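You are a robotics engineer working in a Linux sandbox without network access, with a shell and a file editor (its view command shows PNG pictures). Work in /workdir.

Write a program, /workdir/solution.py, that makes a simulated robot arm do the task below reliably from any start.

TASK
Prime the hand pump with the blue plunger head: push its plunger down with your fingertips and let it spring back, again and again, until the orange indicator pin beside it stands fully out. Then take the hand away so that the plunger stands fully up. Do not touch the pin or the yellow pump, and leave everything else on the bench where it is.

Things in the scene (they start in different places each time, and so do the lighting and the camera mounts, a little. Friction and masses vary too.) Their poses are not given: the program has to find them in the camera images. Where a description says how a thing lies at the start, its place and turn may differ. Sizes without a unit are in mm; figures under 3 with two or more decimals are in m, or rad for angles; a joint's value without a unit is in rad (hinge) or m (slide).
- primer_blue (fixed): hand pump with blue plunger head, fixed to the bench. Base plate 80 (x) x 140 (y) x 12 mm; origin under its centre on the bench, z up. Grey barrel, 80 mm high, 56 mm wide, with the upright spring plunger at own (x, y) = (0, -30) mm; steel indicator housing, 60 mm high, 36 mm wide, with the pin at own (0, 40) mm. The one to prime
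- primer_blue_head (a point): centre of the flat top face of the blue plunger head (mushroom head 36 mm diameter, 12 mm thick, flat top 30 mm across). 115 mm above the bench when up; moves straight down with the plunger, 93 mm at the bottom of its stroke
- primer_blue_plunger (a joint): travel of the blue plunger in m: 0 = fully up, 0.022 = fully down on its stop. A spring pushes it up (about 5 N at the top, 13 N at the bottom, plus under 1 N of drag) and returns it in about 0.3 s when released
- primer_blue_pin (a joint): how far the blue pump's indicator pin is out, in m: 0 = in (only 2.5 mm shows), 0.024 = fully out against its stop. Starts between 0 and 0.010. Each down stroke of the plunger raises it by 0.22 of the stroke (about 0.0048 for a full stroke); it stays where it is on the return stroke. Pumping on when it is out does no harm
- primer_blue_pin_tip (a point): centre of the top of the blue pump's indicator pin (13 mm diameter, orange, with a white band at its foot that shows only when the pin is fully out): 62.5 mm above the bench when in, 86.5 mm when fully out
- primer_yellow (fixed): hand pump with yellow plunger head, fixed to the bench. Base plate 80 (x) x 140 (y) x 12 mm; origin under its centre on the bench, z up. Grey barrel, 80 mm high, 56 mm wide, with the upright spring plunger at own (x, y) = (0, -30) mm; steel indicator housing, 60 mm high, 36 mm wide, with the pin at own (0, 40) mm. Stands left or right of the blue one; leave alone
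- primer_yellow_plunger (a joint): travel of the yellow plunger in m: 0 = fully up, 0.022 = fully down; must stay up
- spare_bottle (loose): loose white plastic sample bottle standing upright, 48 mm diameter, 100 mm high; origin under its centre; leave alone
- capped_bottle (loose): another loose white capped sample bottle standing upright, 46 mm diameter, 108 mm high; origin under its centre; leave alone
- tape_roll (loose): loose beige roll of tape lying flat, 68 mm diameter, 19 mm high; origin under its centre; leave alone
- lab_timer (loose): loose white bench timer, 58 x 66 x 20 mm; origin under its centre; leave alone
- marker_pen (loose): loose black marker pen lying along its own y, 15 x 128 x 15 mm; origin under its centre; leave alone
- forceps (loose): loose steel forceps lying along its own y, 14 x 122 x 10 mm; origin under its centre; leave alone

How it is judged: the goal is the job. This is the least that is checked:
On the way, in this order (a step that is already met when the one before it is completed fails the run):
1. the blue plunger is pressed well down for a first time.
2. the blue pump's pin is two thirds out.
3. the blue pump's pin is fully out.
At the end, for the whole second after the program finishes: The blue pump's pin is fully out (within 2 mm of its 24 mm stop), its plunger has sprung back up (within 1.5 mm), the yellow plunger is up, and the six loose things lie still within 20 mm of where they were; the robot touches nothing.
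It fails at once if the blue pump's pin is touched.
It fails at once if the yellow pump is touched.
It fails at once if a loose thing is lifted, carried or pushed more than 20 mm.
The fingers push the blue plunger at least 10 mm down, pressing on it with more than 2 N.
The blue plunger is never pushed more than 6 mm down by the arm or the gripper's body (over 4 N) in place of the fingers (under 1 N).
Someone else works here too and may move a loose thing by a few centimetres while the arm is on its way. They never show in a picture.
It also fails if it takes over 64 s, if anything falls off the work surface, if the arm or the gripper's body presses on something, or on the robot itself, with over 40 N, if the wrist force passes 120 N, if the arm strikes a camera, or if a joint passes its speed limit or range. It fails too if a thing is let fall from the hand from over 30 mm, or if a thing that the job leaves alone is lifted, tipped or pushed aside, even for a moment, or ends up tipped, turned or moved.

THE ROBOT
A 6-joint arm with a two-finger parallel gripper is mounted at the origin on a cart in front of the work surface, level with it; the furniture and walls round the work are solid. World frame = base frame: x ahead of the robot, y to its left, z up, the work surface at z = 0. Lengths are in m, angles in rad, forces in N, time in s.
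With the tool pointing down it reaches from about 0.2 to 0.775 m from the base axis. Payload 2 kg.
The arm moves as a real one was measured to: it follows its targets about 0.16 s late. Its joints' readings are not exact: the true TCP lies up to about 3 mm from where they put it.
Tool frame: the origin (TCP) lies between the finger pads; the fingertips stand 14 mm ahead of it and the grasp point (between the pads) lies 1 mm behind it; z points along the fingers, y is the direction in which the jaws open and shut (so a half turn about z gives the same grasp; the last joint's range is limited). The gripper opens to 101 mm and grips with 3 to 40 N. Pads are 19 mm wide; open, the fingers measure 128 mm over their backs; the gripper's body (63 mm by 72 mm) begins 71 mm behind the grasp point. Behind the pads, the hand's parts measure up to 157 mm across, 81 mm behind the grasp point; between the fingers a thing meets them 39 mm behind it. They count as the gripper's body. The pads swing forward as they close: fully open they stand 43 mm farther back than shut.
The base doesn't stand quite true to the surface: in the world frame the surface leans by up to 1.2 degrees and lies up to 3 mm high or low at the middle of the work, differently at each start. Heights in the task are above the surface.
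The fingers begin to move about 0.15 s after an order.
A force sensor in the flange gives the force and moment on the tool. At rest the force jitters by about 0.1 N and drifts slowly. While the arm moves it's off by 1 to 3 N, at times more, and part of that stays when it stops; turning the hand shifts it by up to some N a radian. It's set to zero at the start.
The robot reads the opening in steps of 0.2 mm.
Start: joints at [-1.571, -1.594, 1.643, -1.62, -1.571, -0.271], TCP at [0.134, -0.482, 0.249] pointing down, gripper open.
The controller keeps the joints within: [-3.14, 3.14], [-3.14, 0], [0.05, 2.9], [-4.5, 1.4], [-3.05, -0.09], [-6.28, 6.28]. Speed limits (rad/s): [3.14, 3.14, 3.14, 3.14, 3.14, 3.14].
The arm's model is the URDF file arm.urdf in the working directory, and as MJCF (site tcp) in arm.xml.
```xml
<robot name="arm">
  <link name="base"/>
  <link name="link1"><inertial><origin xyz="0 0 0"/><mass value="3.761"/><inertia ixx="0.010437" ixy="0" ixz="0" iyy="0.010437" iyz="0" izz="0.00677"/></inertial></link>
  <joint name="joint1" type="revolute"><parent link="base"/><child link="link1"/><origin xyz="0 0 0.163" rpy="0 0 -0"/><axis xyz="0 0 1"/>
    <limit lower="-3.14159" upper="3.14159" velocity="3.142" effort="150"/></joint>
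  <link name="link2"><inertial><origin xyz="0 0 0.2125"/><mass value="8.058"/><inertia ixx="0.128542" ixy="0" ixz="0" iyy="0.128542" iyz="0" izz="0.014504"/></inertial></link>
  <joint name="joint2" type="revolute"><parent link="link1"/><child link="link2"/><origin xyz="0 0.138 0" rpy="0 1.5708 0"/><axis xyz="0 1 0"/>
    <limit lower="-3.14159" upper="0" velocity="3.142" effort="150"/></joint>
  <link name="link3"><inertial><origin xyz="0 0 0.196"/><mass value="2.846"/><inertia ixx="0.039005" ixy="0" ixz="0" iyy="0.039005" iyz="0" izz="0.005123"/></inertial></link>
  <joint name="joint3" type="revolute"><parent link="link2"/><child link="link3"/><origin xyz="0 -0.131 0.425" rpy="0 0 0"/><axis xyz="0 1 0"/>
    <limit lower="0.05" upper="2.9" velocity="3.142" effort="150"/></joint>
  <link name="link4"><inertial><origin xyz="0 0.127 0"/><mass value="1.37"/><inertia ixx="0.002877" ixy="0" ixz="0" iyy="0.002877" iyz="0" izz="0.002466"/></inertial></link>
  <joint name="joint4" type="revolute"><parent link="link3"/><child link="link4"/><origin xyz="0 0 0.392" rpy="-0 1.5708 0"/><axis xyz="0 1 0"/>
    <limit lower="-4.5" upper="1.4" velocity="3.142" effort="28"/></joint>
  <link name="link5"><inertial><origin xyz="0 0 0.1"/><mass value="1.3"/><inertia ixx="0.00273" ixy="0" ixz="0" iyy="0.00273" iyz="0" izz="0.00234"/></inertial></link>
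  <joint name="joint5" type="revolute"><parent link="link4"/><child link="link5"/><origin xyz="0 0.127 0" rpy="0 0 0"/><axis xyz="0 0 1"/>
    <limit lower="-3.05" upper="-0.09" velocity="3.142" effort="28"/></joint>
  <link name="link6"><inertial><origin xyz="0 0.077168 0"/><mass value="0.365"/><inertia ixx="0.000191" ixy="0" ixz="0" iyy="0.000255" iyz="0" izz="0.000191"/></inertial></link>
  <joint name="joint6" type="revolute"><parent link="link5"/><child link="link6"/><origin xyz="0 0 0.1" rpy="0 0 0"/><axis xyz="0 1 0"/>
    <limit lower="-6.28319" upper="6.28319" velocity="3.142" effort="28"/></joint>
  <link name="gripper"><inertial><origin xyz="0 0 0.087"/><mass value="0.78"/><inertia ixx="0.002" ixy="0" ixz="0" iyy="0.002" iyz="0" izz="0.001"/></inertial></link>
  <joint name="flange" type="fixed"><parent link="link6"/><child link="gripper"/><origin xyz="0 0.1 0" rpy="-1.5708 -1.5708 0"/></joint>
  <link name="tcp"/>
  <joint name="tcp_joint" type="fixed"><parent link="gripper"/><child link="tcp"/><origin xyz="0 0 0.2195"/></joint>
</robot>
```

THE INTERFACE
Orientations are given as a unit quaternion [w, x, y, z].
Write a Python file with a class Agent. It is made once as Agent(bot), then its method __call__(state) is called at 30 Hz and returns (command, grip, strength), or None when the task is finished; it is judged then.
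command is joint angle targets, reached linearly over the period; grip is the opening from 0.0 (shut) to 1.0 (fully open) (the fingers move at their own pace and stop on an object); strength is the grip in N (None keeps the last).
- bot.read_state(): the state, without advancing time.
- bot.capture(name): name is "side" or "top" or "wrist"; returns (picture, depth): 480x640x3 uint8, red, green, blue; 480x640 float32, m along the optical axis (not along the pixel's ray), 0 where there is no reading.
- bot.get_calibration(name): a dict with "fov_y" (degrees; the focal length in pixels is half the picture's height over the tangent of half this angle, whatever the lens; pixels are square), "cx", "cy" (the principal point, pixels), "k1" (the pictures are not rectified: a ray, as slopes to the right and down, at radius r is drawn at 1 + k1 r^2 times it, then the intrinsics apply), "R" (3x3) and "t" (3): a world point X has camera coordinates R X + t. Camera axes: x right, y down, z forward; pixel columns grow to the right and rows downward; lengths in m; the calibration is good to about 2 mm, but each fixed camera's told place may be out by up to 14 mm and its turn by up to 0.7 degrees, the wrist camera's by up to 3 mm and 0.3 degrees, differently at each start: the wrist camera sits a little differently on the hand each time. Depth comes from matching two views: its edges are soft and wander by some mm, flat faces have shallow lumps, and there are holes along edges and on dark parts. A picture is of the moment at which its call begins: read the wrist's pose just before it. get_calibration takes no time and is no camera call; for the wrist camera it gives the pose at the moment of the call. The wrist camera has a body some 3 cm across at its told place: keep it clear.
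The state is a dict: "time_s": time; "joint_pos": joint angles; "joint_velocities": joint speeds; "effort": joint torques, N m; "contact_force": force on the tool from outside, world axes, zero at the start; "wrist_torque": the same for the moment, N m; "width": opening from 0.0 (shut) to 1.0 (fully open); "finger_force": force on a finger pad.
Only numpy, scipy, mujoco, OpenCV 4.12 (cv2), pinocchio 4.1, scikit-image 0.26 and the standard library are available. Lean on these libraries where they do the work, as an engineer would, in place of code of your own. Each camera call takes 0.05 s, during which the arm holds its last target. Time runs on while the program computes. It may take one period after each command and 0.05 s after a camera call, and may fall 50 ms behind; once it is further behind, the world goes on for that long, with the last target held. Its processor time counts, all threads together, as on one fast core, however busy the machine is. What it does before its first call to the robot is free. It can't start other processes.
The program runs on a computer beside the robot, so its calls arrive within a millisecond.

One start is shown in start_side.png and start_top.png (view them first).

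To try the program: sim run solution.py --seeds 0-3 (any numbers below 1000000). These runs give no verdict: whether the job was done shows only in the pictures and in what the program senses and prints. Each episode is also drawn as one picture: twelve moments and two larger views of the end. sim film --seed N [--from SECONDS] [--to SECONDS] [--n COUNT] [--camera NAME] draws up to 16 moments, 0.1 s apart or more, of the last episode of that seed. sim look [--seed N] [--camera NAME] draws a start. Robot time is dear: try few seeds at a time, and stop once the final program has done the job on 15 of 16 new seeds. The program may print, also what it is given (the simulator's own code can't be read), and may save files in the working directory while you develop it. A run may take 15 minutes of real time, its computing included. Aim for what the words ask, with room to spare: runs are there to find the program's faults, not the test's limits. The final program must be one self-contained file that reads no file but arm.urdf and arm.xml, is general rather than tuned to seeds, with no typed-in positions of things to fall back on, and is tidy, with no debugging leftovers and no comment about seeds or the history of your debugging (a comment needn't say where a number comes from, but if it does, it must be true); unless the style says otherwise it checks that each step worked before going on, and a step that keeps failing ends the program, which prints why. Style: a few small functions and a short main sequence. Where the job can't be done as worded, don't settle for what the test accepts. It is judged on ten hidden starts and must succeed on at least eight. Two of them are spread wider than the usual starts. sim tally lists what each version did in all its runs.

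View /workdir/start_side.png

View /workdir/start_top.png

```bash
cd /workdir; ls -la; cat arm.xml; sim --help; sim run --help; sim look --help; nproc
```

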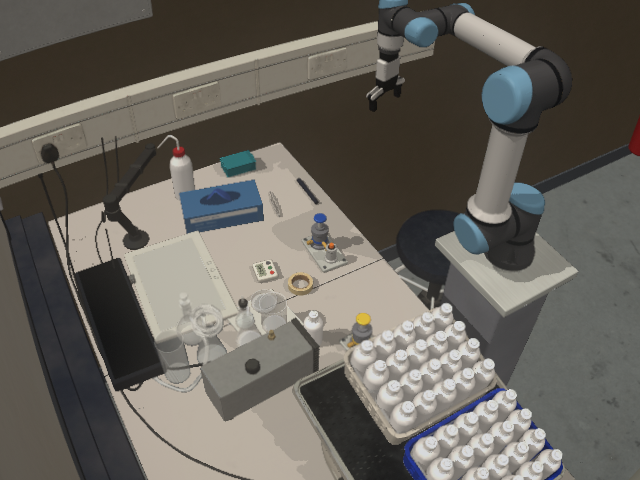

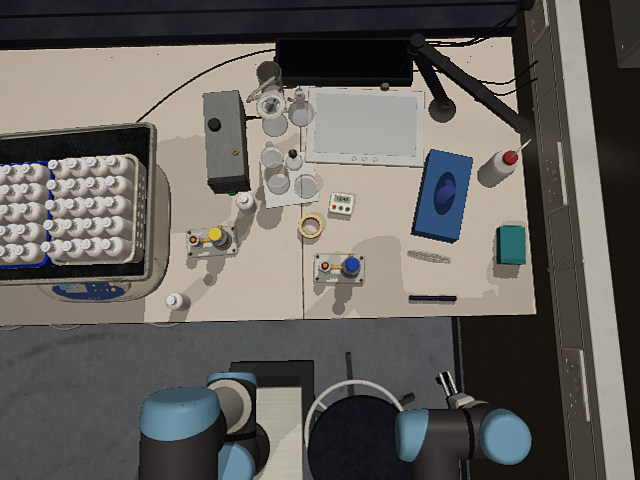

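```text
total 784
drwxr-xr-x  3 agent agent   4096 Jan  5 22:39 .
drwxr-xr-x 23 root  root    4096 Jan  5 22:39 ..
-rw-r--r--  1 agent agent   2854 Jan  1  1970 arm.urdf
-rw-r--r--  1 agent agent   1909 Jan  1  1970 arm.xml
drwxr-xr-x  2 agent agent   4096 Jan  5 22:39 pics
-rw-r--r--  1 agent agent 371339 Jan  1  1970 start_side.png
-rw-r--r--  1 agent agent 408528 Jan  1  1970 start_top.png
<mujoco model="arm">
  <compiler angle="radian" eulerseq="XYZ"/>
  <worldbody>
    <body name="link1" pos="0 0 0.163" euler="0 0 -0">
      <joint name="joint1" axis="0 0 1" range="-3.14159 3.14159" armature="2.91"/>
      <inertial pos="0 0 0" mass="3.761" fullinertia="0.010437 0.010437 0.00677 0 0 0"/>
      <body name="link2" pos="0 0.138 0" euler="0 1.5708 0">
        <joint name="joint2" axis="0 1 0" range="-3.14159 0" armature="2.91"/>
        <inertial pos="0 0 0.2125" mass="8.058" fullinertia="0.128542 0.128542 0.014504 0 0 0"/>
        <body name="link3" pos="0 -0.131 0.425" euler="0 0 0">
          <joint name="joint3" axis="0 1 0" range="0.05 2.9" armature="2.58"/>
          <inertial pos="0 0 0.196" mass="2.846" fullinertia="0.039005 0.039005 0.005123 0 0 0"/>
          <body name="link4" pos="0 0 0.392" euler="-0 1.5708 0">
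            <joint name="joint4" axis="0 1 0" range="-4.5 1.4" armature="0.302"/>
            <inertial pos="0 0.127 0" mass="1.37" fullinertia="0.002877 0.002877 0.002466 0 0 0"/>
            <body name="link5" pos="0 0.127 0" euler="0 0 0">
              <joint name="joint5" axis="0 0 1" range="-3.05 -0.09" armature="0.297"/>
              <inertial pos="0 0 0.1" mass="1.3" fullinertia="0.00273 0.00273 0.00234 0 0 0"/>
              <body name="link6" pos="0 0 0.1" euler="0 0 0">
                <joint name="joint6" axis="0 1 0" range="-6.28319 6.28319" armature="0.292"/>
                <inertial pos="0 0.077168 0" mass="0.365" fullinertia="0.000191 0.000255 0.000191 0 0 0"/>
                <body name="gripper" pos="0 0.1 0" euler="-1.5708 -1.5708 0">
                  <inertial pos="0 0 0.087" mass="0.78" diaginertia="0.002 0.002 0.001"/>
                  <site name="tcp" pos="0 0 0.2195"/>
                </body>
              </body>
            </body>
          </body>
        </body>
      </body>
    </body>
  </worldbody>
</mujoco>usage: sim [-h] {run,look,film,tally} ...

positional arguments:
  {run,look,film,tally}

options:
  -h, --help            show this help message and exit
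usage: sim run [-h] [--seeds SEEDS] [--film] program

positional arguments:
  program

options:
  -h, --help     show this help message and exit
  --seeds SEEDS
  --film
usage: sim look [-h] [--seed SEED] [--camera CAMERA]

options:
  -h, --help       show this help message and exit
  --seed SEED
  --camera CAMERA
4
```

```bash
cd /workdir; for s in 1 2 3 4 5 6; do sim look --seed $s --camera top; done; sim look --seed 1 --camera wrist; ls pics; sim tally
```

```text
picture: /workdir/pics/look_1.png
picture: /workdir/pics/look_2.png
picture: /workdir/pics/look_3.png
picture: /workdir/pics/look_4.png
picture: /workdir/pics/look_5.png
picture: /workdir/pics/look_6.png
picture: /workdir/pics/look_7.png
look_1.png
look_2.png
look_3.png
look_4.png
look_5.png
look_6.png
look_7.png
no runs yet
```

```bash
cd /workdir; python3 -c "
import cv2,numpy as np
im=[cv2.imread(f'pics/look_{i}.png') for i in range(1,7)]
print([i.shape for i in im])
cv2.imwrite('pics/m.png',np.vstack([np.hstack(im[:2]),np.hstack(im[2:4]),np.hstack(im[4:])]))"
```

View /workdir/pics/m.png

View /workdir/pics/look_7.png

```text
[(480, 640, 3), (480, 640, 3), (480, 640, 3), (480, 640, 3), (480, 640, 3), (480, 640, 3)]
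```

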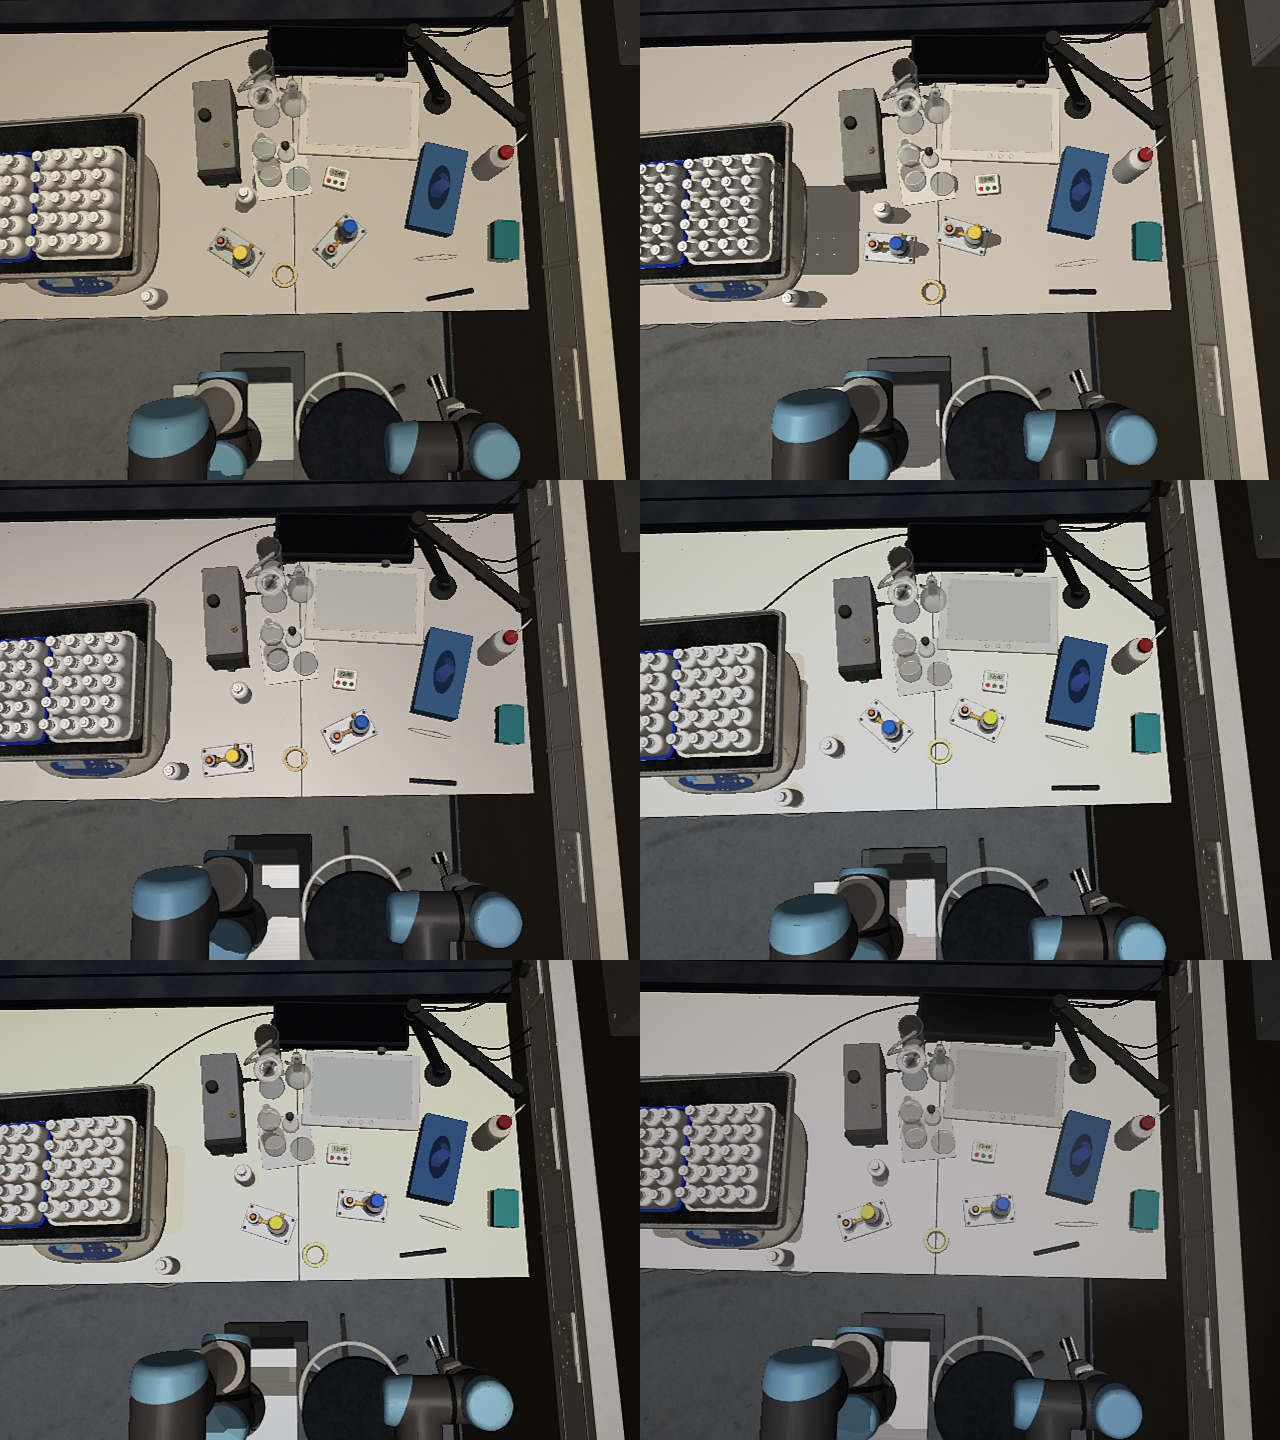

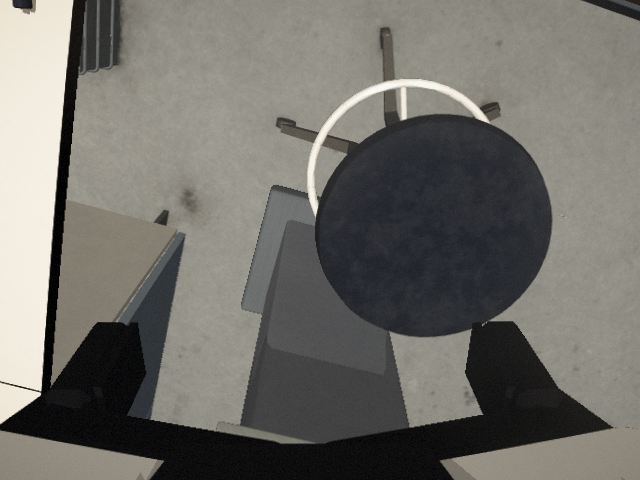

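```bash
cd /workdir; mkdir -p data; cat > probe.py <<'E'
import numpy as np, pickle, time
class Agent:
    def __init__(s,bot): s.bot=bot; s.n=0; s.d={}
    def __call__(s,st):
        if s.n==0:
            s.q=np.array(st['joint_pos']); print(st)
            for c in('top','side','wrist'):
                k=s.bot.get_calibration(c); s.d[c]=(k,*s.bot.capture(c)); print(c,k)
            s.d['q']=s.q
        s.n+=1
        if s.n%6==0: print(round(st['time_s'],2),st['width'],st['finger_force'],st['contact_force'])
        if s.n>60:
            s.d['shut']=(s.bot.get_calibration('wrist'),*s.bot.capture('wrist'))
            pickle.dump(s.d,open('data/probe.pkl','wb')); return None
        return s.q,0.0,20
E
sim run probe.py --seeds 2; ls data
```

```text
seed 2: ran (3.5 s)
  peaks (forces smoothed over 0.04 s; joint_speed as a share of its limit): {'wrist_N': 0.14, 'joint_speed': 0.0}
  printed:
    {'time_s': 0.0, 'joint_pos': array([-1.571268, -1.593888,  1.643412, -1.6203  , -1.570812, -0.271272]), 'joint_velocities': array([-0.00044962, -0.00045581,  0.00084528,  0.00078991,  0.00086319,
           -0.00137569]), 'effort': array([-2.85900496e-01, -2.10030371e+01, -2.25555967e+01, -2.43162992e+00,
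            1.55947488e-03, -3.13799833e-03]), 'contact_force': array([0., 0., 0.]), 'wrist_torque': array([-0.00013024,  0.00123253,  0.00092944]), 'finger_force': 0.0, 'width': 1.000327380952381}
    top {'fov_y': 50.686832694155584, 'cx': 315.79593659473346, 'cy': 243.35023479947552, 'k1': -0.0016269657422231865, 'R': array([[-0.03033704, -0.99926748, -0.02332723],
           [-0.98715911,  0.03361497, -0.15616315],
           [ 0.1568329 ,  0.01829016, -0.98745578]]), 't': array([-0.19699827,  0.54471234,  1.35766786])}
    side {'fov_y': 42.10311922442127, 'cx': 317.38084879821616, 'cy': 246.60620932143036, 'k1': -0.2210345899743789, 'R': array([[-0.84899497,  0.52824909, -0.01266693],
           [ 0.39416892,  0.61717392, -0.6809752 ],
           [-0.35190682, -0.58313742, -0.73219692]]), 't': array([ 0.57940513, -0.03374768,  1.81712403])}
    wrist {'fov_y': 50.6292610427315, 'cx': 311.5591522217684, 'cy': 241.32118770307812, 'k1': -0.044659940950318416, 'R': array([[-9.63296301e-01, -2.68440047e-01,  4.22425170e-04],
           [-2.45560274e-01,  8.81825843e-01,  4.02595746e-01],
           [-1.08445326e-01,  3.87715262e-01, -9.15377784e-01]]), 't': array([-0.00114104,  0.3778593 ,  0.61054559])}
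    0.32 0.9930654761904761 0.0 [ 0.03307204  0.02831234 -0.04657079]
    0.52 0.8224107142857143 0.0 [ 0.00374412 -0.14575918 -0.11755838]
    0.72 0.5264880952380953 0.0 [-0.10052434  0.04107083 -0.34528469]
    0.92 0.23601190476190476 0.0 [-0.01851719 -0.42185151 -0.19488728]
    1.12 0.0018154761904761905 0.0 [ 0.26362478 -0.08662658  0.09380152]
    1.32 -0.0 0.0 [-0.26400174  0.02839179  0.20918513]
    1.52 -0.0 0.0 [0.16868786 0.08128845 0.04488001]
    1.72 -0.0 0.0 [0.07917546 0.15567335 0.16403185]
    1.92 -0.0 0.0 [ 0.07167941 -0.06741088  0.06271937]
    2.12 -0.0 0.0 [ 0.12093013 -0.00867228  0.03496171]
seed 2 drawn, picture: /workdir/pics/film_1_2.png
1 run
probe.pkl
```

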